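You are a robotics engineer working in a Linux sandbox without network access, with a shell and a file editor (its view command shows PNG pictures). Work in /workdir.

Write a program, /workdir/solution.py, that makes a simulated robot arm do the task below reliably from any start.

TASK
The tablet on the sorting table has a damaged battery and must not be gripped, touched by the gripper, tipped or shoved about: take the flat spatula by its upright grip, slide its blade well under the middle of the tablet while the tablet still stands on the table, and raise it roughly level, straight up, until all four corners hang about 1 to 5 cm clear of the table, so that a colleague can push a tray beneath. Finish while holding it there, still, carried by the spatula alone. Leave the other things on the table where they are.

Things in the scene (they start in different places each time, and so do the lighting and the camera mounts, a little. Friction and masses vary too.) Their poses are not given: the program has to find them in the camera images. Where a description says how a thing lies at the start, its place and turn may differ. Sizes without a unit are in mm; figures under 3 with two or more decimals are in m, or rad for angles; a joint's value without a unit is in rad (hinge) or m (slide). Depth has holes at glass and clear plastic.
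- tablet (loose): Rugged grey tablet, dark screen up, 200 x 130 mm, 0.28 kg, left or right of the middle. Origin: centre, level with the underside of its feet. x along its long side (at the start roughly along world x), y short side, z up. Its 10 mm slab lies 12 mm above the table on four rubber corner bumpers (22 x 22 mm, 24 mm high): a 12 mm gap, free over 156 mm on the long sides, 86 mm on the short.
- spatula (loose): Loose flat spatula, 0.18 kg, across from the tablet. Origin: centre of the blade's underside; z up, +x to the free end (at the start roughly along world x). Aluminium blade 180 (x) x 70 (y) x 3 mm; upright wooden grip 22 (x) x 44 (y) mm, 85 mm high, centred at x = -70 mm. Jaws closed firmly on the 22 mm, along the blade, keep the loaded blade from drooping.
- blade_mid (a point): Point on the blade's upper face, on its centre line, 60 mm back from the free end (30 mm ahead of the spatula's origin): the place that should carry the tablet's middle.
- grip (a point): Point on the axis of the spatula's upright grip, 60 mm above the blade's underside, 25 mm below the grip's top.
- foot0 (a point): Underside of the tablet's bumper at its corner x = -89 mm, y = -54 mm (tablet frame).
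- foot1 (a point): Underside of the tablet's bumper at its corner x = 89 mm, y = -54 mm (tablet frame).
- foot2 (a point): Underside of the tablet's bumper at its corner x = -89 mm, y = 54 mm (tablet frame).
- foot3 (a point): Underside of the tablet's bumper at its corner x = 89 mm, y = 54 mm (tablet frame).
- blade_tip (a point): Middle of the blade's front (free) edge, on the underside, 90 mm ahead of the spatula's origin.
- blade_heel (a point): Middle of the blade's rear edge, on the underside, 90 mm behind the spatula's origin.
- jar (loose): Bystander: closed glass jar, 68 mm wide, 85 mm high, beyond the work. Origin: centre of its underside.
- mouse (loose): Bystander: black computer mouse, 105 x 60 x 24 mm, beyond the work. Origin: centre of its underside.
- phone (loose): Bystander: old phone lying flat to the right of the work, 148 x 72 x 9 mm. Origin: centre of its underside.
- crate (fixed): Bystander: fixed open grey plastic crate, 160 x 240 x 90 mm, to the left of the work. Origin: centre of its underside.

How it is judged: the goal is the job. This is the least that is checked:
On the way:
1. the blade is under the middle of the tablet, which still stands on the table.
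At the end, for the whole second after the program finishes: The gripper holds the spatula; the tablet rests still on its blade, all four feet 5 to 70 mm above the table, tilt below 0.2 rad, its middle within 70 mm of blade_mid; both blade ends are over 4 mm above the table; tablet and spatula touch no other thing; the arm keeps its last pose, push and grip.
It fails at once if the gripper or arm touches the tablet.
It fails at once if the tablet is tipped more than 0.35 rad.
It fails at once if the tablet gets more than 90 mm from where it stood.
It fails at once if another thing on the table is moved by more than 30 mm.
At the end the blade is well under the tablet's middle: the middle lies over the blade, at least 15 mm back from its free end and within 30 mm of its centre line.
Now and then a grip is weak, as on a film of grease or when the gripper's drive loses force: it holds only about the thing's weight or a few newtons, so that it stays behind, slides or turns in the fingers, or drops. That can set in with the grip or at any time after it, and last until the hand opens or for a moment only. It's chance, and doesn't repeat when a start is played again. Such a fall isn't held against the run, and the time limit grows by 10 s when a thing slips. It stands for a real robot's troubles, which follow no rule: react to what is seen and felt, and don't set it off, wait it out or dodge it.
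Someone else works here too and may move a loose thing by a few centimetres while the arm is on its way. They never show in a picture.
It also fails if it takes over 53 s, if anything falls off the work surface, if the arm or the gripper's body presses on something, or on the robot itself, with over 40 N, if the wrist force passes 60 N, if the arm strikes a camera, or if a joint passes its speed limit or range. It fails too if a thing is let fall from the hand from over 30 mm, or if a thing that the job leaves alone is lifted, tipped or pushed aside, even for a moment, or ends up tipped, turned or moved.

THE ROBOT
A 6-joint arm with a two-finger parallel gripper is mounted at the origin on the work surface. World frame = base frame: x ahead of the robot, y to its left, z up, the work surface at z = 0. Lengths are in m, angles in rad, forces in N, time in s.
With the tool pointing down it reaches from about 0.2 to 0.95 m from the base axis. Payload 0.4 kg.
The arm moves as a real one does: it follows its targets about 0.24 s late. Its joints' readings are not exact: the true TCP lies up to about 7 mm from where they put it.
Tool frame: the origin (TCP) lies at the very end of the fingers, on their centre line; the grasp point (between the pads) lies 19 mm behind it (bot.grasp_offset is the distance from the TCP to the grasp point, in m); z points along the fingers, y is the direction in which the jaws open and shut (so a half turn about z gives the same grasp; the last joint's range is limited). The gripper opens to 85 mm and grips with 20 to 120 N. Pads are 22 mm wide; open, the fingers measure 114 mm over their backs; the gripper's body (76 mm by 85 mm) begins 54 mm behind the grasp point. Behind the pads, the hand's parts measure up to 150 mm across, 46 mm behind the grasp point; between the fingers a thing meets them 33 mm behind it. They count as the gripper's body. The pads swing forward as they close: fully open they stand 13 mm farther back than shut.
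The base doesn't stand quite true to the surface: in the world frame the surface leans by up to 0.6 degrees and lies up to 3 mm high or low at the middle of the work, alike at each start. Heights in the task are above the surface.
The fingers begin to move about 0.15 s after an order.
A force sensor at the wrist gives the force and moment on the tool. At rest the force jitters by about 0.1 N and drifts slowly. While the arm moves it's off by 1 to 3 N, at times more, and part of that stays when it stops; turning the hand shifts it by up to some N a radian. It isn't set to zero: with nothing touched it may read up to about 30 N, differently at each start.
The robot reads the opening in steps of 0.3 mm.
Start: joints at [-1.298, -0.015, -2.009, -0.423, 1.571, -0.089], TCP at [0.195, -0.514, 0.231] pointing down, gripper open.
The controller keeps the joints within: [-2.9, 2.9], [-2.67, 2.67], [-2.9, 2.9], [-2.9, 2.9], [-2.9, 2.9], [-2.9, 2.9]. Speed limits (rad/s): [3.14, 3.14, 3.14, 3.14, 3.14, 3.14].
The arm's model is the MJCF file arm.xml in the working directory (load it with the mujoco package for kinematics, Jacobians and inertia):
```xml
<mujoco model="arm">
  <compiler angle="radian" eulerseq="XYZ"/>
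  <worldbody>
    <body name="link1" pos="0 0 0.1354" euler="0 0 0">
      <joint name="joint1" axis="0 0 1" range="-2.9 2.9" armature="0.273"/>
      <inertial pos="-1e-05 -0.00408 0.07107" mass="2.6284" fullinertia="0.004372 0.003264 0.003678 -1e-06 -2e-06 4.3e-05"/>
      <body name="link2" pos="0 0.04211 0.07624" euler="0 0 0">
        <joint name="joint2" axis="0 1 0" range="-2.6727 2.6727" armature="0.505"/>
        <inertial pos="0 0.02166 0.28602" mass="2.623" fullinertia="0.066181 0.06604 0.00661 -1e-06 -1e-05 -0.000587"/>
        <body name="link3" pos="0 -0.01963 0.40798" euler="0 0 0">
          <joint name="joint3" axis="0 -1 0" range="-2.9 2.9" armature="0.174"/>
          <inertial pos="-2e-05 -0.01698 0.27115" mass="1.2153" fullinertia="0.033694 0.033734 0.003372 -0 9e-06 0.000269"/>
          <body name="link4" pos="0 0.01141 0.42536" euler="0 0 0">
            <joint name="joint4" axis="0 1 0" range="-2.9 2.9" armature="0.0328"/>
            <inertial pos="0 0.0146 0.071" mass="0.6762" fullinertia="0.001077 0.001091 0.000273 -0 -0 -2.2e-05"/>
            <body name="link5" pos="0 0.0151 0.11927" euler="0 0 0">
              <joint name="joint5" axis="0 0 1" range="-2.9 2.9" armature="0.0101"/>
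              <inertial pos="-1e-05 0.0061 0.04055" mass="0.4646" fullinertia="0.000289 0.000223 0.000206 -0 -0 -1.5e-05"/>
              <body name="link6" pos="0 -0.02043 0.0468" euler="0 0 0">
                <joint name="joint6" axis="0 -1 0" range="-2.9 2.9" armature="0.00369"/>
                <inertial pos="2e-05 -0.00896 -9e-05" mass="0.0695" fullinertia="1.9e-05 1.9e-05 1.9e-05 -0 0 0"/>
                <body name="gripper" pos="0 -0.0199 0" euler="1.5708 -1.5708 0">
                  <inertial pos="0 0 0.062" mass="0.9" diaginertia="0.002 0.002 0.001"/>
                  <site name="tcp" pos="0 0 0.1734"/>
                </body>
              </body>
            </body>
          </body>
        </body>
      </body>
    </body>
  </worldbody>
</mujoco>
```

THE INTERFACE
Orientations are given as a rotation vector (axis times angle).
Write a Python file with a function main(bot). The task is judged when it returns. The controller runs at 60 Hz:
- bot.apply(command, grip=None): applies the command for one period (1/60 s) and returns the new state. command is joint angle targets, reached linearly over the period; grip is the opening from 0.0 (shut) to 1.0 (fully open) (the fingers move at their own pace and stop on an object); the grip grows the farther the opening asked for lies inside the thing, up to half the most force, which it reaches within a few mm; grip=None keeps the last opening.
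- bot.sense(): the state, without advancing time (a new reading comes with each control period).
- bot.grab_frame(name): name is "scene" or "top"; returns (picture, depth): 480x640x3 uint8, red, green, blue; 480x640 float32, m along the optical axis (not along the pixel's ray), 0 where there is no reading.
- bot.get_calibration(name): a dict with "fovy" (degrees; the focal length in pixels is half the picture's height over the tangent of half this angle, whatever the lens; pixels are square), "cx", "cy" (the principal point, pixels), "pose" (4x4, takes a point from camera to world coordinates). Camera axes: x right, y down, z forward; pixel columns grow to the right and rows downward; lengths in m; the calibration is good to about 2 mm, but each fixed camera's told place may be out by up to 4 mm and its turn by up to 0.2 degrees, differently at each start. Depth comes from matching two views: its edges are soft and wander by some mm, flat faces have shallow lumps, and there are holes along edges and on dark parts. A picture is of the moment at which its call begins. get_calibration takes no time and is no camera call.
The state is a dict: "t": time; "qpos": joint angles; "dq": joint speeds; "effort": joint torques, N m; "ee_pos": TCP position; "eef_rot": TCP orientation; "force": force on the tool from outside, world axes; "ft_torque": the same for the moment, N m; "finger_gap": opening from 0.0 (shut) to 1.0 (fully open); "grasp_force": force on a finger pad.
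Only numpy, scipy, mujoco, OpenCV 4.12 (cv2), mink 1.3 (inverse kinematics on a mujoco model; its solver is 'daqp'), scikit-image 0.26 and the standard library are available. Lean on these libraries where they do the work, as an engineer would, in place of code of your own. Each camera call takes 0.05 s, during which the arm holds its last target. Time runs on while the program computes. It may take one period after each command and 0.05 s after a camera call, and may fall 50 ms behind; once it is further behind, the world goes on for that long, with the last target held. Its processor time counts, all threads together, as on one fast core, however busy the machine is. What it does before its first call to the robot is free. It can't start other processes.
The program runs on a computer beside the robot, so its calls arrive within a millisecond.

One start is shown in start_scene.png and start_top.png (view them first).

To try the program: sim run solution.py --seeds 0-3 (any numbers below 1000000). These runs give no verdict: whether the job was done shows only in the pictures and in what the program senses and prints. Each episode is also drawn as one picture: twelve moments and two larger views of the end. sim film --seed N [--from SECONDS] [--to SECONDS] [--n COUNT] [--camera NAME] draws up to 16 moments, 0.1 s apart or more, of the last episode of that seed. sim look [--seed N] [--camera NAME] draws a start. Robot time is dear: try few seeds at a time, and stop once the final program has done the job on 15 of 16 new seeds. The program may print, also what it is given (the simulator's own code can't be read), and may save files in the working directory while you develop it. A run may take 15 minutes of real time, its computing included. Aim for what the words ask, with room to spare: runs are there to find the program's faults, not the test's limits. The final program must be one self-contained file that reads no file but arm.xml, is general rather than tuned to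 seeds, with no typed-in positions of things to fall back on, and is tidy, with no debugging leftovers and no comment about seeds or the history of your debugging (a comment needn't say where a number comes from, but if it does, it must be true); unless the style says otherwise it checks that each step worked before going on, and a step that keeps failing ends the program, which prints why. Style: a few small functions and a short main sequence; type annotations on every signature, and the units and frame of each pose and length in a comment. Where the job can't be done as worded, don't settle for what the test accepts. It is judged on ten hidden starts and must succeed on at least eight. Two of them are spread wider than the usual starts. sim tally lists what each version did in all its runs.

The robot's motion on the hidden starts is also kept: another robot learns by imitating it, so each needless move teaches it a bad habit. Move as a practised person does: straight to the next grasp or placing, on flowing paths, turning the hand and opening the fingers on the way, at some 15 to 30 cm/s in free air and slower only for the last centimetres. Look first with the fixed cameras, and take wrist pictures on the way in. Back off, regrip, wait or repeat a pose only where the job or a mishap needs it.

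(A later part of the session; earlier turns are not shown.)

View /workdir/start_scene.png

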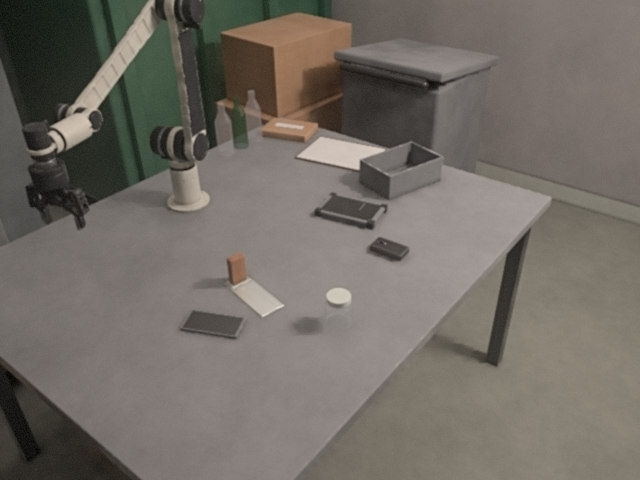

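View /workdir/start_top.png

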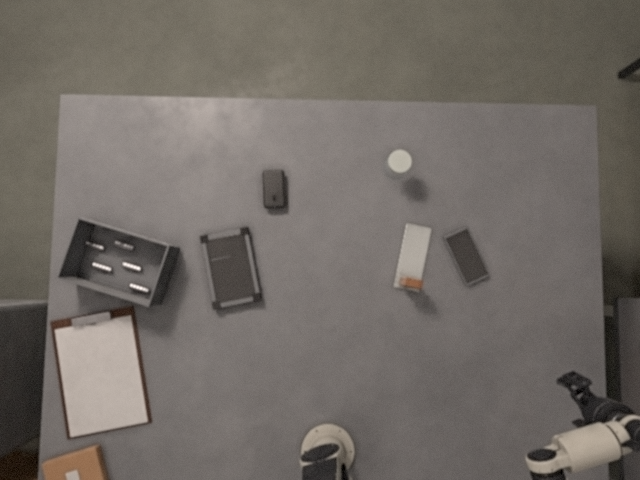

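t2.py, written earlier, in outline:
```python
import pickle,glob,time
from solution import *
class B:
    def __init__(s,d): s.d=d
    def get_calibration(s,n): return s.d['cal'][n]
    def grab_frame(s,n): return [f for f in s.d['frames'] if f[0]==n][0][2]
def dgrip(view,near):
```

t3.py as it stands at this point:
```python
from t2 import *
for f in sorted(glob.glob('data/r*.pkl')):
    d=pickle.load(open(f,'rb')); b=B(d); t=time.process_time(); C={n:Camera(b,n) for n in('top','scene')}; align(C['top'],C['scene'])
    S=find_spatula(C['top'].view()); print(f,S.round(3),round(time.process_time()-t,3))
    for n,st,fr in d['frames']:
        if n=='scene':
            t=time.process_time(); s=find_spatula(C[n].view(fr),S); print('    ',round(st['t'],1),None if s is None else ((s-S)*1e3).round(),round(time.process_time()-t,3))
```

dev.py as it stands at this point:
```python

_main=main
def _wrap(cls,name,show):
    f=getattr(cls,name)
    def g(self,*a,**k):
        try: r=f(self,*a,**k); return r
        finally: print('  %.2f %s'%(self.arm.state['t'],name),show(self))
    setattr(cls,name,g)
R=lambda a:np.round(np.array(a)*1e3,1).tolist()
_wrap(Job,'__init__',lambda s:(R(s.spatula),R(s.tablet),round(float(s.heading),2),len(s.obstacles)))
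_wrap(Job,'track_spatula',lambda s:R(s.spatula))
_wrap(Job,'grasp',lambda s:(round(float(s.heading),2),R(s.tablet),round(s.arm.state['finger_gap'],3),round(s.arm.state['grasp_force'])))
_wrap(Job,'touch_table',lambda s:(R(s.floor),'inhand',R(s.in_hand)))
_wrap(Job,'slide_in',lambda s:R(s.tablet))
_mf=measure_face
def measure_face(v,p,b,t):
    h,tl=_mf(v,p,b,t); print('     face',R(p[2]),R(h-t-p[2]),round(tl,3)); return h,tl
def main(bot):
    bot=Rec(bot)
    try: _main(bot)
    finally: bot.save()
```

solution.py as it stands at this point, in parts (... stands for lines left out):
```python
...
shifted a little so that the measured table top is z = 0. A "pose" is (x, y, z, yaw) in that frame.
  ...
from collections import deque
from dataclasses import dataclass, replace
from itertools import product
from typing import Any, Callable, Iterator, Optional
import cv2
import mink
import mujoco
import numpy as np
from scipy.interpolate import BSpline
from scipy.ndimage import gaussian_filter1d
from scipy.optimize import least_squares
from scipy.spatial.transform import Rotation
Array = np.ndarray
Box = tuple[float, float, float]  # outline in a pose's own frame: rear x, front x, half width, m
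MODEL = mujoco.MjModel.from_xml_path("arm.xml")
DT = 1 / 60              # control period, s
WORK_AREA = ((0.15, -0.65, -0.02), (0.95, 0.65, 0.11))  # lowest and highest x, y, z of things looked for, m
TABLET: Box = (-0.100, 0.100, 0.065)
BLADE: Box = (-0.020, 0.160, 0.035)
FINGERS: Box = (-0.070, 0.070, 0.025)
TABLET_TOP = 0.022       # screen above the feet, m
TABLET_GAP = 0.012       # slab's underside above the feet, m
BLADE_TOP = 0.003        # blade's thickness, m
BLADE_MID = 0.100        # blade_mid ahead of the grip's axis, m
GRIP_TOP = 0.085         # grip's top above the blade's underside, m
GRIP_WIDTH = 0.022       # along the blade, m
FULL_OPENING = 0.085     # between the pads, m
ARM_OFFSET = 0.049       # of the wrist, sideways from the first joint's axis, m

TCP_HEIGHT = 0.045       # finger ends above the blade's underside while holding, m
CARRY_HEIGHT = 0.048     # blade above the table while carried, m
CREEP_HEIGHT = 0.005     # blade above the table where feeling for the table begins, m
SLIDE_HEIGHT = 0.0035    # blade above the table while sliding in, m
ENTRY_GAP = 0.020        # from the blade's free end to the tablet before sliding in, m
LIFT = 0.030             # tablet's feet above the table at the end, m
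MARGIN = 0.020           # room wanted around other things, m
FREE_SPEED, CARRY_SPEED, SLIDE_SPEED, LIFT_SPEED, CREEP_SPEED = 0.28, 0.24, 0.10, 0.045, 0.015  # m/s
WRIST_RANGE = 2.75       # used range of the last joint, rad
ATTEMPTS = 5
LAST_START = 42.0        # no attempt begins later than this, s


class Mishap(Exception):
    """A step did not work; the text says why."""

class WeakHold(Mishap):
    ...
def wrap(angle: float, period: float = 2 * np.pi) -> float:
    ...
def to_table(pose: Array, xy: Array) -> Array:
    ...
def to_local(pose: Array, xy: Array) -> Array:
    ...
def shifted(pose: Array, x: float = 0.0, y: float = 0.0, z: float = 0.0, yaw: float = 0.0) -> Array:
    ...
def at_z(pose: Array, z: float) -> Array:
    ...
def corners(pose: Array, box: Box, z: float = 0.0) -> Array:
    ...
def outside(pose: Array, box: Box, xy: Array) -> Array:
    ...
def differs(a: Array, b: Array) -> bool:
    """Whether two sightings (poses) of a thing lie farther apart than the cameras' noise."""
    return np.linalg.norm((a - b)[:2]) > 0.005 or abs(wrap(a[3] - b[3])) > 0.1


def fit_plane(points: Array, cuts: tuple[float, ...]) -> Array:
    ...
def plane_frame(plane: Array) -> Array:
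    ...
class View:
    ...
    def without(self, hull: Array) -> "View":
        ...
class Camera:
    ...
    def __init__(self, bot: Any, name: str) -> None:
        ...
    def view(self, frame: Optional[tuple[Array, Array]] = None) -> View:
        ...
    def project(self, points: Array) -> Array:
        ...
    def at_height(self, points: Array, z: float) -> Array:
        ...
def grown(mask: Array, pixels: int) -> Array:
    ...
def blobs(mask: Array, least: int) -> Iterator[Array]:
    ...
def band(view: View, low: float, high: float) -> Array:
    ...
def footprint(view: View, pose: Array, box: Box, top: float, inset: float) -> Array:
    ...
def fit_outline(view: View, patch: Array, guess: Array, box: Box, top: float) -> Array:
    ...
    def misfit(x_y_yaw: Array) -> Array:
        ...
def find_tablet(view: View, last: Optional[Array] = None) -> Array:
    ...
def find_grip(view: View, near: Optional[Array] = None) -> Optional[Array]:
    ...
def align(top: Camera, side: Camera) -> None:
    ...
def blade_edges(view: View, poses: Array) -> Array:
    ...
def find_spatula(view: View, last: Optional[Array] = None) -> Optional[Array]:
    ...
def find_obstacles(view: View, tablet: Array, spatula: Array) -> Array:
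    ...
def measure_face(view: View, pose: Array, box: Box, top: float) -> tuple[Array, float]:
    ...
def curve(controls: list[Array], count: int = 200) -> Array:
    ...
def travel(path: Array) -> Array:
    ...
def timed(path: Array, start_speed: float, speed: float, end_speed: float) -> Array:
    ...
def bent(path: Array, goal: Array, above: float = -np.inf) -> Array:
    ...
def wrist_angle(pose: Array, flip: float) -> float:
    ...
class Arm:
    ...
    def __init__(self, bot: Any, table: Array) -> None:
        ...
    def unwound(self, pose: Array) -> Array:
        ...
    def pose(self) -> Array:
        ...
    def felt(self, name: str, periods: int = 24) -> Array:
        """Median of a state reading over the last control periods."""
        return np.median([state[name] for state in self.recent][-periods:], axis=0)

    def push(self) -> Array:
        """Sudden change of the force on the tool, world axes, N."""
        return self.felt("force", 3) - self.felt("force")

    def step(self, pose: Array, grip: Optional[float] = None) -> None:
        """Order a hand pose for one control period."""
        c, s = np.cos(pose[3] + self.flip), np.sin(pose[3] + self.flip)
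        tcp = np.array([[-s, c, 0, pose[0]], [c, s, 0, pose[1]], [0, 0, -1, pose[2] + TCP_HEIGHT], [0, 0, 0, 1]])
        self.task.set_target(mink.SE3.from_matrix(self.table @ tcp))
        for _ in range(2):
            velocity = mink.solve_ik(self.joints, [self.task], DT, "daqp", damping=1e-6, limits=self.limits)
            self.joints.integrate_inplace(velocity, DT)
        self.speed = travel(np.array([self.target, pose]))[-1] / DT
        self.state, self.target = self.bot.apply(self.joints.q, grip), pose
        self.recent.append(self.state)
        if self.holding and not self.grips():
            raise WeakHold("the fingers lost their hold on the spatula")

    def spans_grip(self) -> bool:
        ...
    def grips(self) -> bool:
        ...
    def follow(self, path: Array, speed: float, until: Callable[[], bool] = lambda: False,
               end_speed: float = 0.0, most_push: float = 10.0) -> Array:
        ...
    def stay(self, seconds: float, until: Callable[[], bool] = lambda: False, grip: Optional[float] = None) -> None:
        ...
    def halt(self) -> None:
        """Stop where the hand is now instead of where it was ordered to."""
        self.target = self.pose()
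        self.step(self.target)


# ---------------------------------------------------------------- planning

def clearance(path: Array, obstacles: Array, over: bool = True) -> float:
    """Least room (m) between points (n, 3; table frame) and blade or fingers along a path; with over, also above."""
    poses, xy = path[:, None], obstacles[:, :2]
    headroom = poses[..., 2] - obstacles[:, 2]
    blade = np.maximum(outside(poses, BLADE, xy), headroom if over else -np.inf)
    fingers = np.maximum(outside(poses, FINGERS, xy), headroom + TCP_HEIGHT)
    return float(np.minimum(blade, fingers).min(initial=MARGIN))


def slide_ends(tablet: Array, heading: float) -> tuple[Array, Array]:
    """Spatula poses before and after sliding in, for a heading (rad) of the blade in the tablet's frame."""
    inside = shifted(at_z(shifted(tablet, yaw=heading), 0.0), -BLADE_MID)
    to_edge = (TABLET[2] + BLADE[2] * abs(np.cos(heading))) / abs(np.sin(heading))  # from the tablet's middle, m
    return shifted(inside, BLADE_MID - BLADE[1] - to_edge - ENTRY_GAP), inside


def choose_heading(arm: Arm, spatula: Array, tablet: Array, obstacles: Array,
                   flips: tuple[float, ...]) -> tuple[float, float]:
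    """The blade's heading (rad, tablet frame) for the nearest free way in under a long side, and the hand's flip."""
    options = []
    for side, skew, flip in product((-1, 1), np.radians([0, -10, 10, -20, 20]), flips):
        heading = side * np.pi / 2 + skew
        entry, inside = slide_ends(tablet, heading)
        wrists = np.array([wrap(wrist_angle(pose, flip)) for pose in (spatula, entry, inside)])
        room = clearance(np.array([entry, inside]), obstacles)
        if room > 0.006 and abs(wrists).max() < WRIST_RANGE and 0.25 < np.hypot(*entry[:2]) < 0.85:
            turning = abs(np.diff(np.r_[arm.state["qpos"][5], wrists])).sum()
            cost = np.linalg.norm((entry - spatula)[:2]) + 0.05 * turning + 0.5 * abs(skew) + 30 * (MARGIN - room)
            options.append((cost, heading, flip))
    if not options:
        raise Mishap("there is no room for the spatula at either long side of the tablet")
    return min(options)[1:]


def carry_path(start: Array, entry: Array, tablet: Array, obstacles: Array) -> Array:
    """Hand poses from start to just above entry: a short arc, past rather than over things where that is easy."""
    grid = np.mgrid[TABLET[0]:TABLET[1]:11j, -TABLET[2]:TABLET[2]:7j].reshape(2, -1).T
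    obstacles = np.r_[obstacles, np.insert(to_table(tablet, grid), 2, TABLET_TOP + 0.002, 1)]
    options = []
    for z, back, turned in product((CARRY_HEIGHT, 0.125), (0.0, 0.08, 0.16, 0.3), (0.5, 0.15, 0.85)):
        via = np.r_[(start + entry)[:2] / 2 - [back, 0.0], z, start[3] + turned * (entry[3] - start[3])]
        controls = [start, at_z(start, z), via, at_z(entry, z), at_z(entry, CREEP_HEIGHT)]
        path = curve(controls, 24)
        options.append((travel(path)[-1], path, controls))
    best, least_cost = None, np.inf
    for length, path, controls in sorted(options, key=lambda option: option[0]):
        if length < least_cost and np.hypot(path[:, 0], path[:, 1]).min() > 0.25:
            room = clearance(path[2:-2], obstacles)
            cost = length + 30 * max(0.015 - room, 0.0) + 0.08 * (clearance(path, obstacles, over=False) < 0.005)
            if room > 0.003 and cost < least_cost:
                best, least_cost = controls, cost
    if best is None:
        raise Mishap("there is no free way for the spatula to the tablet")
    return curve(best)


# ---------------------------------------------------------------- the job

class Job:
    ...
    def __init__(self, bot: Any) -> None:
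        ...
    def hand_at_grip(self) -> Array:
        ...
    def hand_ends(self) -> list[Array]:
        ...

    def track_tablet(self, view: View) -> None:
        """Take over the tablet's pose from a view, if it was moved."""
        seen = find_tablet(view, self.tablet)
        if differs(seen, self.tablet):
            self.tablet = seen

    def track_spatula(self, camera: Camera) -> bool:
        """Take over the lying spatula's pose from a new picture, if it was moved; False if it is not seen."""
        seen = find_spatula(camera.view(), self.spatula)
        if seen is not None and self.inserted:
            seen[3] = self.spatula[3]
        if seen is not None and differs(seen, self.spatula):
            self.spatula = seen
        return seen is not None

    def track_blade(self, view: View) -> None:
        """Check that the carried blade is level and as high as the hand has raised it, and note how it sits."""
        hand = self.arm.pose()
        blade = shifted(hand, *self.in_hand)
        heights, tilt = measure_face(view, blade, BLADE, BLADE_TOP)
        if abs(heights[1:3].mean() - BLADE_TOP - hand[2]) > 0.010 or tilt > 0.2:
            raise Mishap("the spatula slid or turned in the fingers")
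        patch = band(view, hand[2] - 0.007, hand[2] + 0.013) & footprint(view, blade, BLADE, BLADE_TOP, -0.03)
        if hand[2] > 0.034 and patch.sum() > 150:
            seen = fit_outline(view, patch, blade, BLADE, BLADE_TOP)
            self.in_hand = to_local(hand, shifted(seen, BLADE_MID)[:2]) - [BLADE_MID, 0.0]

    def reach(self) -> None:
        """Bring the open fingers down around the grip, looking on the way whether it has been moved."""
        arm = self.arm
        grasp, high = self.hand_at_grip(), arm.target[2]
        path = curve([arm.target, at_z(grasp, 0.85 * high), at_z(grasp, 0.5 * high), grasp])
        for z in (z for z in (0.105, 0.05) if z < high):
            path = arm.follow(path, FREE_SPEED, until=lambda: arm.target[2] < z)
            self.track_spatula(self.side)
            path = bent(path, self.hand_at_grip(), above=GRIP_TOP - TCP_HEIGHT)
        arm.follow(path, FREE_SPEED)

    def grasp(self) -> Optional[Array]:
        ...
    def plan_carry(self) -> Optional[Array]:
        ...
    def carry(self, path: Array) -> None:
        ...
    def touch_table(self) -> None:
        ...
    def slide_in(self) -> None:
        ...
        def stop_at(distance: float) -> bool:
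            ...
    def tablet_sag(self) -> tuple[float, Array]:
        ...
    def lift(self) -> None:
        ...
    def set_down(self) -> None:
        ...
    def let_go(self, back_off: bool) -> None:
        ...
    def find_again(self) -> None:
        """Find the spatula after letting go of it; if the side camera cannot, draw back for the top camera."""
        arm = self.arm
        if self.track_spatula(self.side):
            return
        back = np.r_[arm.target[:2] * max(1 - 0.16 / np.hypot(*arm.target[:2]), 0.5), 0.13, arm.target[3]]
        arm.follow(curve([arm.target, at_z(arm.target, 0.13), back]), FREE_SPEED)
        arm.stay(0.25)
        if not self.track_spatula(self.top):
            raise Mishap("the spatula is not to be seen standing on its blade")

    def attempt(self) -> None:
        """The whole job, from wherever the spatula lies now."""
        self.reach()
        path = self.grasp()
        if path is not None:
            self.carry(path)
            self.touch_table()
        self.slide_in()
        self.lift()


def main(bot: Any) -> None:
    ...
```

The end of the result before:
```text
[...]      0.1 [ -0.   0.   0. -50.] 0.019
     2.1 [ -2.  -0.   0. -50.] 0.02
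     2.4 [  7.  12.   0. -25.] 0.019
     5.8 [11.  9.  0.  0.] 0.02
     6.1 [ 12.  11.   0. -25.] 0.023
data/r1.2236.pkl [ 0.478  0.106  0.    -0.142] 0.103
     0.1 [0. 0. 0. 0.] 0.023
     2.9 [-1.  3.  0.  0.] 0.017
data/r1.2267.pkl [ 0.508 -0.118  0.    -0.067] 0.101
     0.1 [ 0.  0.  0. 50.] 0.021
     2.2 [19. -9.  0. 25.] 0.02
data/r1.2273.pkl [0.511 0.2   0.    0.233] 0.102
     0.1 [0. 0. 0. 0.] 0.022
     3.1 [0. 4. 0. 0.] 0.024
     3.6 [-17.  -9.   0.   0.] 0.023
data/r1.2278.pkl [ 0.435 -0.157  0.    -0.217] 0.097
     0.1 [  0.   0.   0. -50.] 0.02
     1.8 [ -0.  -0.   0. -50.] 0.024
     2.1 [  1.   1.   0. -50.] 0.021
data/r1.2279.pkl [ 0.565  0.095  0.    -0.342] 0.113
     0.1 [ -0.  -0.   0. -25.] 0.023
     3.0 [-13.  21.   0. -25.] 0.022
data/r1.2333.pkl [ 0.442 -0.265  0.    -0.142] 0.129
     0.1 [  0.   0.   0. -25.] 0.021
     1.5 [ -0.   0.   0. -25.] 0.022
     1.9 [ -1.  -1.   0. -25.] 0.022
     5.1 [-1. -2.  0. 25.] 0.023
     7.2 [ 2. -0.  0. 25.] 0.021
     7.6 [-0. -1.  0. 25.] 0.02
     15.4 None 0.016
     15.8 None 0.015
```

```bash
cd /workdir; sed -i "s/k='%.4f'/k='%.6f'/" rec.py; cat > fault.py <<'E'

class Faulty(Rec):
    on=False; done=False; t0=0; g=1.0
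    def apply(s,c,grip=None):
        st=s.b.sense()
        if grip is not None: s.g=grip
        if not s.done and not s.on and PHASE[0]==WHEN and st['ee_pos'][2]-.045>ZAT:
            s.on=True; s.t0=st['t']; print('  FAULT on',round(st['t'],2))
        if s.on and (st['t']-s.t0>DUR or s.g>.5): s.on=False; s.done=True; grip=s.g
        st=Rec.apply(s,c,OPEN if s.on else grip)
        if HIDE and (s.on or s.done and st['t']-s.t0<DUR+.3 and s.g<.5): st=dict(st,grasp_force=60.,finger_gap=.25)
        return st
PHASE=['']
def _ph(name):
    f=getattr(Job,name)
    def g(self,*a):
        PHASE[0]=name
        try: return f(self,*a)
        finally: PHASE[0]=''
    setattr(Job,name,g)
for n in('carry','slide_in','lift'): _ph(n)
def main(bot):
    bot=Faulty(bot)
    try: _main(bot)
    finally: bot.save()
E
mk(){ (cat solution.py rec.py dev.py; echo "WHEN,ZAT,DUR,OPEN,HIDE=$2"; cat fault.py) > $1; }
mk fa.py "'carry',.02,.25,.32,True"; mk fb.py "'lift',.012,9,.258,True"; mk fc.py "'lift',.028,.3,.30,False"; mk fd.py "'carry',.03,9,.257,True"
i=12; for f in fa fb fc fd; do sim run $f.py --seeds $i; i=$((i+1)); done
```

```text
seed 12: ran (16.27 s, 0.09 s of it while the program computed)
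  peaks (forces smoothed over 0.04 s; joint_speed as a share of its limit): {'wrist_N': 8.92, 'joint_speed': 0.33}
  printed:
      0.10 __init__ ([407.0, 271.0, 0.0, -66.6], [542.7, -239.1, 0.0, 43.6], -1.57, 574)
      3.31 track_spatula [407.0, 271.0, 0.0, -66.6]
      3.71 track_spatula [407.0, 271.0, 0.0, -66.6]
      4.88 grasp (-1.57, [542.7, -239.1, 0.0, 43.6], 0.248, 61)
      FAULT on 5.39
         face 28.1 [-0.9, -2.1, -1.2, -0.0] 0.015
    6.0 s: the fingers lost their hold on the spatula
      7.19 track_spatula [448.8, 164.7, 0.0, -408.0]
      7.64 track_spatula [448.8, 164.7, 0.0, -408.0]
      8.82 grasp (-1.57, [542.7, -239.1, 0.0, 43.6], 0.252, 62)
         face 29.5 [-1.8, -4.4, -1.8, 0.8] 0.04
         face 44.8 [-1.8, -0.3, -0.6, -2.1] 0.01
      11.12 touch_table (0.7, 'inhand', [-2.0, 2.9])
      13.12 slide_in [542.7, -239.1, 0.0, 43.6]
         face 15.3 [1.0, -0.1, -0.4, 0.7] 0.006
         face 29.3 [0.5, 0.4, -0.1, 0.0] 0.004
         face 29.9 [1.5, 0.6, -0.1, 0.9] 0.007
    done: the tablet's feet hang 30 to 31 mm above the table
    key 1.216567
seed 12 drawn, picture: /workdir/pics/film_21_12.png
1 run
seed 13: ran (12.14 s, 0.07 s of it while the program computed)
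  peaks (forces smoothed over 0.04 s; joint_speed as a share of its limit): {'wrist_N': 11.78, 'joint_speed': 0.31}; upsets: ['spatula was moved 32 mm at 3.1 s']
  printed:
      0.10 __init__ ([528.9, 266.7, 0.0, -341.6], [538.7, -127.9, 0.0, 200.2], -1.57, 530)
      3.34 track_spatula [510.6, 243.3, 0.0, -341.6]
      3.69 track_spatula [510.6, 243.3, 0.0, -341.6]
      4.88 grasp (-1.57, [538.7, -127.9, 0.0, 200.2], 0.252, 60)
         face 29.8 [-0.7, 0.7, -3.5, -4.8] 0.059
         face 45.3 [0.9, -3.1, -4.4, -0.4] 0.029
      6.99 touch_table (0.6, 'inhand', [-3.5, -2.1])
      8.99 slide_in [538.7, -127.9, 0.0, 200.2]
      FAULT on 9.57
         face 15.2 [-0.2, -0.1, -0.0, -0.1] 0.001
         face 29.3 [-0.3, 0.5, 0.7, -0.1] 0.004
         face 29.9 [-1.0, -0.9, 0.5, 0.4] 0.011
    done: the tablet's feet hang 29 to 30 mm above the table
    key 1.228458
seed 13 drawn, picture: /workdir/pics/film_22_13.png
1 run
seed 14: ran (15.1 s)
  peaks (forces smoothed over 0.04 s; joint_speed as a share of its limit): {'wrist_N': 11.11, 'joint_speed': 0.36}
  printed:
      0.10 __init__ ([433.0, 199.3, 0.0, 508.4], [562.4, -137.1, 0.0, 637.1], -1.57, 586)
      2.78 track_spatula [436.7, 192.4, 0.0, 558.4]
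      3.15 track_spatula [435.4, 201.8, 0.0, 508.4]
      4.37 grasp (-1.57, [562.4, -137.1, 0.0, 637.1], 0.248, 63)
         face 28.3 [1.1, -3.6, -3.6, 1.1] 0.026
         face 44.9 [0.1, -3.3, -2.4, 1.0] 0.023
      6.67 touch_table (0.7, 'inhand', [-10.6, -6.6])
      8.65 slide_in [562.4, -137.1, 0.0, 637.1]
         face 15.1 [0.4, -1.0, -0.9, 0.4] 0.007
      FAULT on 9.6
    9.8 s: the fingers lost their hold on the spatula
      11.52 grasp (-1.57, [562.4, -137.1, 0.0, 637.1], 0.252, 62)
      11.93 slide_in [562.4, -137.1, 0.0, 637.1]
         face 15.6 [-1.5, -1.5, -1.6, -1.5] 0.001
         face 29.3 [-1.6, -1.2, -0.6, -1.1] 0.005
         face 29.9 [-0.9, -1.2, -0.9, -0.6] 0.003
    done: the tablet's feet hang 29 to 29 mm above the table
    key 1.219922
seed 14 drawn, picture: /workdir/pics/film_23_14.png
1 run
seed 15: ran (10.92 s, 0.05 s of it while the program computed)
  peaks (forces smoothed over 0.04 s; joint_speed as a share of its limit): {'wrist_N': 8.02, 'joint_speed': 0.35}
  printed:
      0.10 __init__ ([406.8, -223.3, 0.0, -416.6], [550.3, 283.4, 0.0, -437.1], 1.57, 603)
      1.60 track_spatula [406.8, -223.3, 0.0, -416.6]
      1.92 track_spatula [406.8, -223.3, 0.0, -416.6]
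      3.08 grasp (1.57, [550.3, 283.4, 0.0, -437.1], 0.248, 62)
         face 28.2 [0.2, -3.1, -5.6, -2.4] 0.04
      FAULT on 3.68
         face 43.7 [-2.9, -3.6, -4.1, -3.4] 0.007
      5.77 touch_table (2.4, 'inhand', [-3.0, -3.6])
      7.77 slide_in [550.3, 283.4, 0.0, -437.1]
         face 15.1 [0.8, -1.7, -1.4, 1.1] 0.013
         face 29.3 [1.2, -1.4, -2.0, 0.6] 0.014
         face 29.9 [1.0, -1.6, -1.3, 1.4] 0.013
    done: the tablet's feet hang 28 to 31 mm above the table
    key 1.227376
seed 15 drawn, picture: /workdir/pics/film_24_15.png
1 run
```

```bash
cd /workdir; mk(){ (cat solution.py rec.py dev.py; echo "WHEN,ZAT,DUR,OPEN,HIDE=$2"; cat fault.py) > $1; }
mk fb.py "'lift',.008,9,.275,True"; mk fd.py "'carry',.02,9,.28,True"; sim run fb.py --seeds 16;  sim run fd.py --seeds 17; sim film --seed 14 --from 9.5 --to 12.8 --n 12
```

```text
seed 16: ran (17.82 s, 0.07 s of it while the program computed)
  peaks (forces smoothed over 0.04 s; joint_speed as a share of its limit): {'wrist_N': 6.7, 'joint_speed': 0.59}; upsets: ['spatula was moved 20 mm at 2.9 s']
  printed:
      0.10 __init__ ([572.9, 37.4, 0.0, 533.4], [540.4, -167.1, 0.0, -388.7], -1.57, 751)
      2.99 track_spatula [590.0, 35.0, 0.0, 508.4]
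      3.39 track_spatula [590.0, 35.0, 0.0, 508.4]
      4.58 grasp (-1.57, [540.4, -167.1, 0.0, -388.7], 0.248, 63)
         face 28.1 [-4.9, -4.9, -2.1, -2.2] 0.039
         face 81.4 [-2.1, 0.0, 0.6, -1.5] 0.014
      7.69 touch_table (1.1, 'inhand', [-4.5, -3.1])
      9.69 slide_in [540.4, -167.1, 0.0, -388.7]
      FAULT on 10.18
         face 15.2 [-15.5, -14.0, -14.1, -15.6] 0.008
    10.5 s: the tablet does not rise level with the hand
      13.12 track_spatula [571.0, -72.8, 0.0, -1957.0]
      13.53 track_spatula [571.0, -72.8, 0.0, -1957.0]
      14.12 grasp (-1.57, [540.4, -167.1, 0.0, -388.7], 0.25, 60)
      14.66 slide_in [540.4, -167.1, 0.0, -388.7]
         face 15.3 [-3.5, -1.3, -2.0, -4.3] 0.013
         face 29.3 [-4.2, -1.2, -1.5, -4.6] 0.015
         face 29.9 [-2.9, -0.6, -2.8, -5.1] 0.021
    done: the tablet's feet hang 25 to 29 mm above the table
    key 1.224510
seed 16 drawn, picture: /workdir/pics/film_25_16.png
1 run
seed 17: ran (17.55 s, 0.05 s of it while the program computed)
  peaks (forces smoothed over 0.04 s; joint_speed as a share of its limit): {'wrist_N': 20.59, 'joint_speed': 0.34}
  printed:
      0.10 __init__ ([493.6, -246.4, 0.0, 133.4], [542.9, 163.2, 0.0, 23.6], 1.57, 686)
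      1.70 track_spatula [493.6, -246.4, 0.0, 133.4]
      2.02 track_spatula [493.6, -246.4, 0.0, 133.4]
      3.18 grasp (1.57, [542.9, 163.2, 0.0, 23.6], 0.248, 62)
    3.4 s: the fingers lost their hold on the spatula
      4.85 grasp (1.57, [542.9, 163.2, 0.0, 23.6], 0.248, 61)
      FAULT on 5.3
         face 28.5 [-4.5, -4.1, 0.7, 0.4] 0.069
         face 44.0 [-49.3, -48.2, -46.3, -47.4] 0.028
    6.3 s: the spatula slid or turned in the fingers
      9.52 track_spatula [464.7, -216.1, 0.0, -5982.8]
      10.30 track_spatula [464.7, -216.1, 0.0, -5982.8]
      10.95 grasp (1.57, [542.9, 163.2, 0.0, 23.6], 0.25, 60)
         face 28.5 [-24.5, -22.4, -22.8, -24.9] 0.013
    11.5 s: the spatula slid or turned in the fingers
      13.30 track_spatula [459.3, -211.9, 0.0, -5934.8]
      13.72 track_spatula [459.3, -211.9, 0.0, -5934.8]
      14.35 grasp (1.57, [542.9, 163.2, 0.0, 23.6], 0.25, 60)
    14.6 s: the fingers lost their hold on the spatula
    15.3 s: the hand ran into something
    giving up: the hand ran into something
    key 1.213215
seed 17 drawn, picture: /workdir/pics/film_26_17.png
1 run
picture: /workdir/pics/part_1_14.png
```

```bash
cd /workdir; python3 - <<'E'
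import pickle,numpy as np
d=pickle.load(open('data/r1.213215.pkl','rb'));L=d['log']
for s in L[::3]:
    if 14.2<s['t']<15.6: print(round(s['t'],2),s['ee_pos'].round(4),round(s['finger_gap']*85,1),round(s['grasp_force'],1),s['force'].round(1),s['ft_torque'].round(2),s['g'])
E
sim film --seed 16 --from 4.4 --to 8 --n 12 --camera top
```

View /workdir/pics/part_1_14.png

View /workdir/pics/part_2_16.png

```text
14.22 [ 0.4618 -0.2135  0.0657] 85.0 0.0 [ 9.2  1.6 -2.3] [-0.05  0.27 -0.03] None
14.27 [ 0.4617 -0.2135  0.0611] 85.0 0.0 [ 9.2  1.5 -2.1] [-0.05  0.25 -0.02] 0.0
14.37 [ 0.461  -0.2131  0.054 ] 85.0 0.0 [ 9.6  1.8 -2.4] [-0.07  0.25 -0.04] None
14.42 [ 0.4607 -0.2129  0.0517] 83.7 0.0 [ 9.2  1.7 -2.7] [-0.06  0.26 -0.02] None
14.47 [ 0.4604 -0.2127  0.0501] 77.4 0.0 [10.   1.6 -3.1] [-0.06  0.26 -0.03] None
14.52 [ 0.46   -0.2126  0.0494] 70.7 0.0 [10.1  1.  -3.2] [-0.04  0.27 -0.02] None
14.57 [ 0.46   -0.2125  0.0494] 63.6 0.0 [ 9.8  1.  -3.3] [-0.05  0.25 -0.02] None
14.62 [ 0.4594 -0.2122  0.0504] 56.3 0.0 [10.1  1.6 -3.5] [-0.05  0.24 -0.02] None
14.67 [ 0.4585 -0.2119  0.0531] 48.7 0.0 [10.2  1.  -2.7] [-0.06  0.24 -0.03] None
14.72 [ 0.4576 -0.2119  0.057 ] 41.2 0.0 [ 7.8  2.4 -0.6] [-0.04  0.32 -0.05] None
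14.77 [ 0.4576 -0.2121  0.0579] 33.3 0.0 [ 9.3  0.9 -2.9] [-0.07  0.24 -0.03] None
14.82 [ 0.4575 -0.2119  0.057 ] 25.4 0.0 [ 9.9  1.2 -2.8] [-0.09  0.21 -0.03] None
14.87 [ 0.4584 -0.2132  0.0568] 21.1 61.3 [13.2 -0.6 -1.3] [-0.26 -0.09 -0.05] None
14.92 [ 0.4592 -0.2144  0.0566] 21.1 63.8 [ 6.5  3.3 13.2] [ 0.41  1.09 -0.08] None
14.97 [ 0.4603 -0.2152  0.0566] 21.1 64.4 [ 4.9  2.3 18.3] [0.53 1.62 0.05] 0.7
15.02 [ 0.4608 -0.2155  0.0566] 21.1 64.1 [ 6.2  2.7 14.8] [0.64 1.47 0.  ] 0.7
15.07 [ 0.4608 -0.2155  0.0566] 21.1 63.7 [ 7.2  2.2 13.3] [0.51 1.23 0.01] 0.7
15.12 [ 0.4601 -0.2144  0.0556] 24.6 0.0 [10.5  1.4 -1.8] [-0.06  0.24 -0.02] 0.7
15.17 [ 0.4592 -0.2134  0.0547] 31.7 0.0 [ 9.8  1.  -2.6] [-0.05  0.27 -0.03] 0.7
15.22 [ 0.4587 -0.2132  0.0543] 39.3 0.0 [ 9.3  1.5 -3.3] [-0.04  0.29 -0.03] 0.7
15.27 [ 0.4584 -0.2131  0.0541] 46.6 0.0 [ 9.7  1.5 -2.6] [-0.06  0.26 -0.03] None
15.32 [ 0.4582 -0.2129  0.0542] 53.9 0.0 [ 9.4  1.4 -2.8] [-0.04  0.26 -0.03] None
15.37 [ 0.4582 -0.213   0.0543] 59.3 0.0 [ 9.7  1.1 -2.5] [-0.06  0.25 -0.01] None
15.42 [ 0.4582 -0.213   0.0542] 59.6 0.0 [ 9.7  1.3 -2.8] [-0.05  0.26 -0.01] None
15.47 [ 0.4583 -0.213   0.0546] 63.1 0.0 [ 9.9  1.4 -2.8] [-0.04  0.25 -0.03] None
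15.52 [ 0.4583 -0.213   0.0556] 69.8 0.0 [ 9.5  1.4 -3.1] [-0.06  0.24 -0.03] None
15.57 [ 0.4579 -0.2128  0.0572] 76.6 0.0 [ 9.1  1.8 -3.1] [-0.05  0.24 -0.02] None
picture: /workdir/pics/part_2_16.png
```

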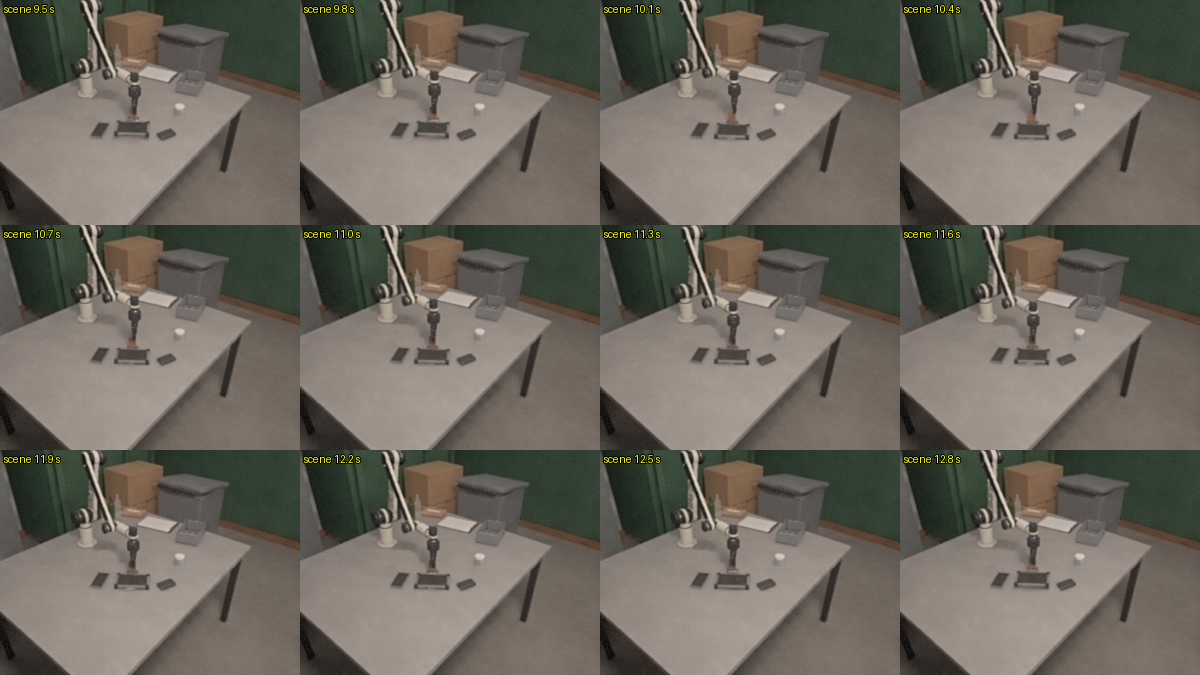

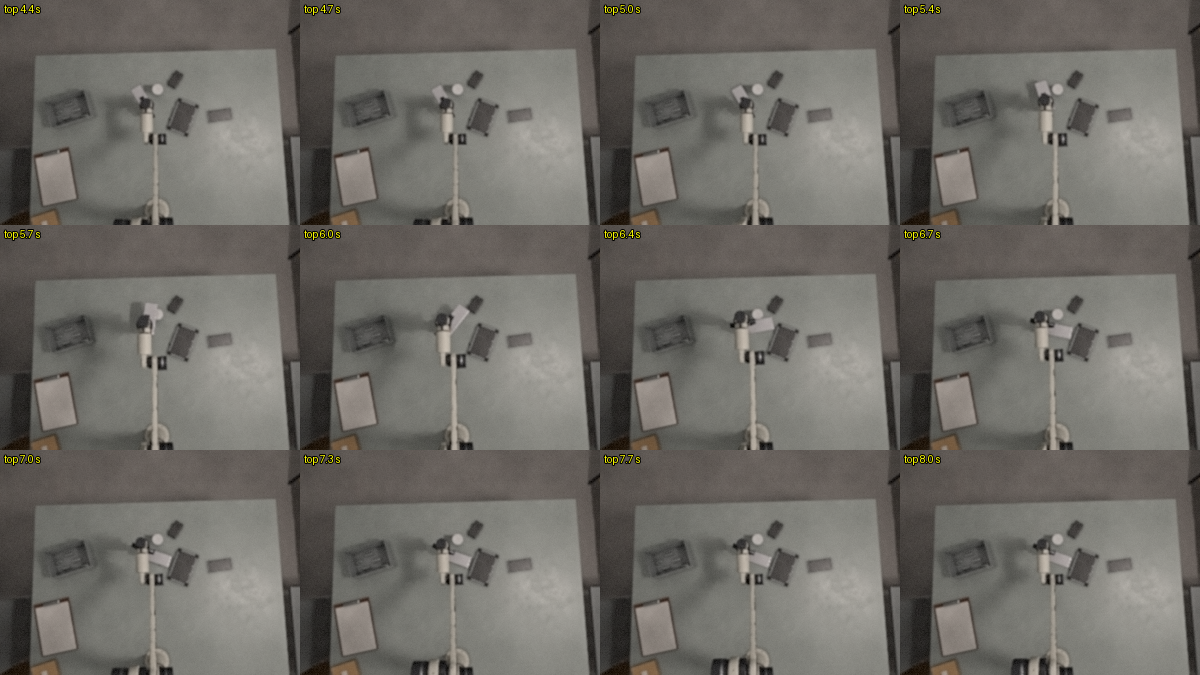

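```bash
cd /workdir; cat > ed.py <<'E'
s=open('solution.py').read()
def rep(a,b):
    global s
    assert s.count(a)==1,a
    s=s.replace(a,b)
def between(a,b,new):
    global s
    i=s.index(a); j=s.index(b,i); s=s[:i]+new+s[j:]
between('def clearance(','def slide_ends(','''def clearance(path: Array, obstacles: Array) -> Array:
    """At each pose of a path, the room (m, at most MARGIN) from blade and fingers to points (n, 3; table frame)."""
    poses, xy = path[:, None], obstacles[:, :2]
    headroom = poses[..., 2] - obstacles[:, 2]
    blade = np.maximum(outside(poses, BLADE, xy), headroom)
    fingers = np.maximum(outside(poses, FINGERS, xy), headroom + TCP_HEIGHT)
    return np.minimum(blade, fingers).min(axis=1, initial=MARGIN)


''')
rep('clearance(np.array([entry, inside]), obstacles)','clearance(np.array([entry, inside]), obstacles).min()')
rep('''            cost = np.linalg.norm((entry - spatula)[:2]) + 0.05 * turning + 0.5 * abs(skew) + 30 * (MARGIN - room)
''','''            cost = np.linalg.norm((entry - spatula)[:2]) + 0.05 * turning + 0.5 * abs(skew)
            cost += 1500 * (MARGIN - room) ** 2
''')
between('    options = []\n    for z, back, turned','# ------','''    options = []
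    for z, back, turned in product((CARRY_HEIGHT, HIGH_CARRY), (0.0, 0.04, 0.08, 0.13, 0.2),
                                   ((1 / 3, 2 / 3), (0.0, 0.5), (0.5, 1.0), (0.0, 1.0))):
        vias = [at_z(start + (entry - start) * [way, way, 0.0, turn] - [back, 0.0, 0.0, 0.0], z)
                for way, turn in zip((1 / 3, 2 / 3), turned)]
        controls = [start, at_z(start, z), *vias, at_z(entry, z), at_z(entry, CREEP_HEIGHT)]
        path = curve(controls, 30)
        options.append((travel(path)[-1] + 2 * z, path, controls))
    best, least_cost = None, np.inf
    for length, path, controls in sorted(options, key=lambda option: option[0]):
        if length < least_cost and np.hypot(path[:, 0], path[:, 1]).min() > 0.25:
            room = clearance(path, obstacles)
            cost = length + 200 * ((MARGIN - room) ** 2).sum()
            if room.min() > min(0.005, room[0] - 0.003) and cost < least_cost:
                best, least_cost = controls, cost
    if best is None:
        raise Mishap("there is no free way for the spatula to the tablet")
    return curve(best)


''')
rep('''CARRY_HEIGHT = 0.048     # blade above the table while carried, m
''','''CARRY_HEIGHT = 0.045     # blade above the table while carried, m
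HIGH_CARRY = 0.125       # the same where there is no way around a tall thing, m
''')
rep('MARGIN = 0.020 ','MARGIN = 0.025 ')
rep('ATTEMPTS = 5','ATTEMPTS = 6')
rep('''else 0.7)
''','''else 0.7)
        arm.tare()
''')
rep('''    def step(self''','''    def tare(self) -> None:
        """Count pushes from the present force on."""
        self.recent.extend([self.state] * self.recent.maxlen)

    def step(self''')
open('solution.py','w').write(s)
E
python3 ed.py
sed -i "s/s.on=False; s.done=True; grip=s.g/s.on=False; s.done=True; grip=s.g; s.t1=st['t']/; s/st\['t'\]-s.t0<DUR+.3/st['t']-s.t1<.3/" fault.py
cat > t4.py <<'E'
import time,types
from solution import *
rng=np.random.default_rng(0)
def pts(p,b,z):
    g=np.mgrid[b[0]:b[1]:.008,-b[2]:b[2]:.008].reshape(2,-1).T; return np.insert(to_table(p,g),2,z,1)
U=rng.uniform; res=[];ts=[]
while len(res)<400:
    sg=rng.choice([-1,1]); T=np.array([U(.45,.64),sg*U(.02,.3),0,U(-.85,.85)]); S=np.array([U(.38,.6),-sg*U(.03,.3),0,U(-.85,.85)])
    things=[pts(T,TABLET,.024),pts(S,BLADE,.003),pts(np.array([U(.68,.82),U(-.25,.25),0,0]),(-.032,.032,.032),.087),pts(np.array([U(.68,.82),U(-.25,.25),0,U(0,3)]),(-.052,.052,.03),.026),pts(np.array([U(.4,.62),U(-.5,-.33),0,U(0,3)]),(-.074,.074,.036),.011),pts(np.array([U(.45,.56),U(.48,.58),0,U(-.4,.4)]),(-.08,.08,.12),.09)]
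    from scipy.spatial import cKDTree as K
    if min(K(a[:,:2]).query(b[:,:2])[0].min() for i,a in enumerate(things) for b in things[:i])<.025: continue
    O=np.concatenate(things[2:]); arm=types.SimpleNamespace(state={'qpos':np.r_[np.zeros(5),-.09]}); t=time.process_time()
    try:
        h,f=choose_heading(arm,S,T,O,(0.,np.pi)); arm.flip=f; e=Arm.unwound(arm,slide_ends(T,h)[0]); p=carry_path(Arm.unwound(arm,S),e,T,O)
        res.append((round(abs(abs(h)-np.pi/2),2),np.sign(h)==sg,p[:,2].max()>.06,clearance(p,O).min(),travel(p)[-1],max(abs(wrist_angle(q,f)) for q in p)))
    except Mishap as m: res.append(None); print(m,T.round(2),S.round(2))
    ts.append(time.process_time()-t)
r=np.array([x for x in res if x]); print(len(r),'skew',(r[:,0]>0).mean(),'inner',r[:,1].mean(),'high',r[:,2].mean(),'room',np.percentile(r[:,3],[0,1,5,20]),'len',np.percentile(r[:,4],[50,95,100]),'q6',r[:,5].max(),'t',np.percentile(ts,[50,100]))
E
python3 t4.py
mk(){ (cat solution.py rec.py dev.py; echo "WHEN,ZAT,DUR,OPEN,HIDE=$2"; cat fault.py) > $1; }
mk fb.py "'lift',.008,9,.275,True"; mk fd.py "'carry',.02,9,.28,True"; sim run fb.py --seeds 16;  sim run fd.py --seeds 17
```

```text
there is no room for the spatula at either long side of the tablet [0.59 0.1  0.   0.54] [ 0.39 -0.21  0.    0.59]
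there is no room for the spatula at either long side of the tablet [0.61 0.06 0.   0.27] [ 0.5  -0.22  0.    0.71]
398 skew 0.11809045226130653 inner 0.9522613065326633 high 0.010050251256281407 room [0.00424667 0.00875531 0.01508832 0.02248991] len [0.33821611 0.54645135 0.78685644] q6 2.713162521280417 t [0.02756337 0.0641453 ]
seed 16: ran (18.5 s, 0.05 s of it while the program computed)
  peaks (forces smoothed over 0.04 s; joint_speed as a share of its limit): {'wrist_N': 5.83, 'joint_speed': 0.59}; upsets: ['spatula was moved 20 mm at 2.8 s']
  printed:
      0.10 __init__ ([572.9, 37.4, 0.0, 533.4], [540.4, -167.1, 0.0, -388.7], -1.57, 751)
      2.92 track_spatula [590.0, 33.6, 0.0, 533.4]
      3.33 track_spatula [590.0, 33.6, 0.0, 533.4]
      4.50 grasp (-1.57, [540.4, -167.1, 0.0, -388.7], 0.248, 62)
         face 28.4 [1.6, -2.5, -4.5, -0.4] 0.037
         face 42.6 [0.2, 1.4, -2.4, -3.6] 0.055
      7.72 touch_table (1.1, 'inhand', [-0.1, -6.0])
      9.72 slide_in [540.4, -167.1, 0.0, -388.7]
      FAULT on 10.2
         face 15.1 [-15.7, -13.2, -14.0, -16.4] 0.013
    10.6 s: the tablet does not rise level with the hand
      13.15 track_spatula [570.3, -70.7, 0.0, -1956.9]
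      13.57 track_spatula [570.3, -70.7, 0.0, -1956.9]
      14.73 grasp (-1.57, [540.4, -167.1, 0.0, -388.7], 0.252, 63)
      15.28 slide_in [540.4, -167.1, 0.0, -388.7]
         face 15.5 [-1.5, 1.4, 0.6, -2.3] 0.016
         face 29.3 [-0.9, 1.5, 0.7, -1.7] 0.013
         face 29.9 [-1.0, 2.2, 0.7, -2.5] 0.02
    done: the tablet's feet hang 27 to 32 mm above the table
    key 1.224510
seed 16 drawn, picture: /workdir/pics/film_27_16.png
1 run
seed 17: ran (19.37 s)
  peaks (forces smoothed over 0.04 s; joint_speed as a share of its limit): {'wrist_N': 6.3, 'joint_speed': 0.38}
  printed:
      0.10 __init__ ([493.6, -246.4, 0.0, 133.4], [542.9, 163.2, 0.0, 23.6], 1.57, 686)
      1.65 track_spatula [493.6, -246.4, 0.0, 133.4]
      1.97 track_spatula [493.6, -246.4, 0.0, 133.4]
      3.13 grasp (1.57, [542.9, 163.2, 0.0, 23.6], 0.248, 62)
      FAULT on 3.58
         face 28.2 [-3.5, -5.5, -0.0, 1.9] 0.079
         face 43.6 [-51.5, -46.8, -43.7, -48.3] 0.052
    4.7 s: the spatula slid or turned in the fingers
      7.83 track_spatula [464.8, -209.6, 0.0, -5945.9]
      8.62 track_spatula [465.7, -209.8, 0.0, -6120.9]
      9.90 grasp (1.57, [542.9, 163.2, 0.0, 23.6], 0.248, 61)
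    10.2 s: the fingers lost their hold on the spatula
      11.72 grasp (1.57, [542.9, 163.2, 0.0, 23.6], 0.248, 61)
         face 28.7 [-0.4, -2.2, -2.0, -0.2] 0.01
         face 42.5 [-2.3, -1.4, -1.5, -2.5] 0.006
      14.23 touch_table (0.5, 'inhand', [-0.6, -3.5])
      16.22 slide_in [542.9, 163.2, 0.0, 23.6]
         face 15.2 [1.2, 0.8, -0.5, -0.0] 0.01
         face 29.3 [1.4, 0.7, -0.9, -0.2] 0.013
         face 29.9 [1.5, 0.9, -0.5, 0.1] 0.011
    done: the tablet's feet hang 29 to 31 mm above the table
    key 1.213215
seed 17 drawn, picture: /workdir/pics/film_28_17.png
1 run
```

```bash
cd /workdir; cat > ed.py <<'E'
s=open('solution.py').read()
def rep(a,b):
    global s
    assert s.count(a)==1,a
    s=s.replace(a,b)
def between(a,b,new):
    global s
    i=s.index(a); j=s.index(b,i); s=s[:i]+new+s[j:]
rep('> 0.005 or abs(wrap(a[3] - b[3])) > 0.1','> 0.006')
between('    inside = shifted(at_z(shifted(tablet','def choose_heading','''    middle = shifted(at_z(tablet, 0.0), yaw=heading)
    to_edge = TABLET[2] / abs(np.sin(heading))  # from the tablet's middle, along the blade, m
    lead = BLADE[2] / abs(np.tan(heading))      # how much sooner one side of a skewed blade gets there, m
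    return shifted(middle, -BLADE[1] - to_edge - lead - ENTRY_GAP), shifted(middle, -BLADE_MID - lead)


''')
between('    def track_spatula(','    def track_blade(','''    def see_spatula(self, camera: Camera) -> Optional[Array]:
        """The lying spatula's pose in a new picture, or None. Under the tablet it counts as not turned."""
        seen = find_spatula(camera.view(), self.spatula)
        return np.r_[seen[:3], self.spatula[3]] if seen is not None and self.inserted else seen

''')
rep('''            self.track_spatula(self.side)
            path = bent(path, self.hand_at_grip(), above=GRIP_TOP - TCP_HEIGHT)
''','''            seen = self.see_spatula(self.side)
            if seen is not None and differs(seen, self.spatula):
                self.spatula = seen
                path = bent(path, self.hand_at_grip(), above=GRIP_TOP - TCP_HEIGHT)
''')
between('        if self.track_spatula(self.side):','    def attempt(','''        seen = self.see_spatula(self.side)
        if seen is None:
            back = np.r_[arm.target[:2] * max(1 - 0.16 / np.hypot(*arm.target[:2]), 0.65), 0.13, arm.target[3]]
            arm.follow(curve([arm.target, at_z(arm.target, 0.13), back]), FREE_SPEED)
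            arm.stay(0.25)
            seen = self.see_spatula(self.top)
        if seen is None:
            raise Mishap("the spatula is not to be seen standing on its blade")
        self.spatula = seen

''')
open('solution.py','w').write(s)
E
python3 ed.py; sed -i "s/_wrap(Job,'track_spatula'/_wrap(Job,'reach'/" dev.py
cat > t5.py <<'E'
from t2 import *
rng=np.random.default_rng(0); E=[]
for f in sorted(glob.glob('data/r*.pkl')):
    d=pickle.load(open(f,'rb')); c=Camera(B(d),'top'); T=find_tablet(c.view()); row=[]
    for n,st,fr in d['frames'][2:]:
        if n=='top' and st['ee_pos'][2]<.056:
            v=c.view(fr); e=[]
            for k in range(4):
                a=rng.uniform(0,7); g=T+[.04*np.cos(a),.04*np.sin(a),0,rng.uniform(-.15,.15)]
                e.append(np.linalg.norm((find_tablet(v,g)-T)[:2]))
            row.append(round(float(max(e))*1e3,1))
    print(f,row)
E
python3 t5.py
(cat solution.py rec.py dev.py; echo '_ch=choose_heading
def choose_heading(a,*k):
    h,f=_ch(a,*k); return np.sign(h)*np.pi/2+np.radians(20),f') > fs.py; sim run fs.py --seeds 4
(sed 's/product((-1, 1), np.radians/product((-1,), np.radians/' solution.py; cat rec.py dev.py) > fo.py; sim run fo.py --seeds 0
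```

```text
data/r1.2009.pkl [0.9, 0.9, 0.6]
data/r1.2071.pkl [0.6, 0.3, 0.2]
data/r1.213215.pkl [0.6, 0.1, 0.1, 0.3]
data/r1.2150.pkl [1.3, 0.8, 1.6]
data/r1.2157.pkl [0.6, 0.6, 0.7]
data/r1.216567.pkl [0.5, 0.6, 0.5]
data/r1.2177.pkl [0.4, 0.2, 0.5, 0.5, 0.2]
data/r1.219922.pkl [0.4, 0.8, 0.8, 2.3, 2.2, 2.8]
data/r1.2236.pkl [0.7, 0.7, 0.6]
data/r1.224510.pkl [1.0, 0.8, 0.6, 3.7, 3.7, 2.9]
data/r1.2267.pkl [0.6, 0.7, 0.1, 0.6]
data/r1.2273.pkl [0.3, 0.6, 0.5]
data/r1.227376.pkl [0.8, 0.4, 0.7]
data/r1.2278.pkl [0.2, 0.4, 0.6]
data/r1.2279.pkl [0.9, 0.8, 0.8]
data/r1.228458.pkl [0.3, 1.4, 0.4]
data/r1.2333.pkl [0.0, 0.2, 0.9, 0.2, 0.4, 0.8]
seed 4: ran (11.35 s)
  peaks (forces smoothed over 0.04 s; joint_speed as a share of its limit): {'wrist_N': 5.94, 'joint_speed': 0.42}
  printed:
      0.10 __init__ ([435.1, -156.7, 0.0, -216.6], [568.2, 163.8, 0.0, 111.5], 1.92, 696)
      2.62 reach [435.1, -156.7, 0.0, -216.6]
      3.25 grasp (1.92, [568.2, 163.8, 0.0, 111.5], 0.248, 61)
         face 29.0 [-1.6, -4.6, -3.1, -0.1] 0.027
         face 41.6 [-2.0, -4.9, -3.5, -0.6] 0.026
      6.17 touch_table (2.5, 'inhand', [0.5, 3.2])
      8.20 slide_in [568.2, 163.8, 0.0, 111.5]
         face 15.5 [1.6, -0.9, 1.3, 3.8] 0.021
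         face 29.3 [2.4, -1.1, 0.1, 3.7] 0.02
         face 29.9 [2.1, -0.4, 1.2, 3.6] 0.017
    done: the tablet's feet hang 30 to 33 mm above the table
    key 1.227808
seed 4 drawn, picture: /workdir/pics/film_29_4.png
1 run
seed 0: ran (12.97 s, 0.1 s of it while the program computed)
  peaks (forces smoothed over 0.04 s; joint_speed as a share of its limit): {'wrist_N': 5.25, 'joint_speed': 0.31}
  printed:
      0.10 __init__ ([495.1, -235.3, 0.0, 233.4], [573.8, 97.8, 0.0, -382.5], -1.75, 767)
      2.57 reach [495.1, -235.3, 0.0, 233.4]
      3.20 grasp (-1.75, [573.8, 97.8, 0.0, -382.5], 0.248, 61)
         face 28.5 [0.2, -0.9, -1.2, -0.0] 0.007
         face 41.8 [-3.8, 2.5, 2.6, -3.6] 0.035
      7.77 touch_table (1.1, 'inhand', [17.4, -9.3])
      9.77 slide_in [573.8, 97.8, 0.0, -382.5]
         face 15.8 [5.4, 1.6, 0.2, 4.0] 0.022
         face 29.3 [3.8, 1.4, 0.3, 2.8] 0.015
         face 29.9 [4.0, 1.1, -0.1, 2.8] 0.017
    done: the tablet's feet hang 30 to 34 mm above the table
    key 1.200857
seed 0 drawn, picture: /workdir/pics/film_30_0.png
1 run
```

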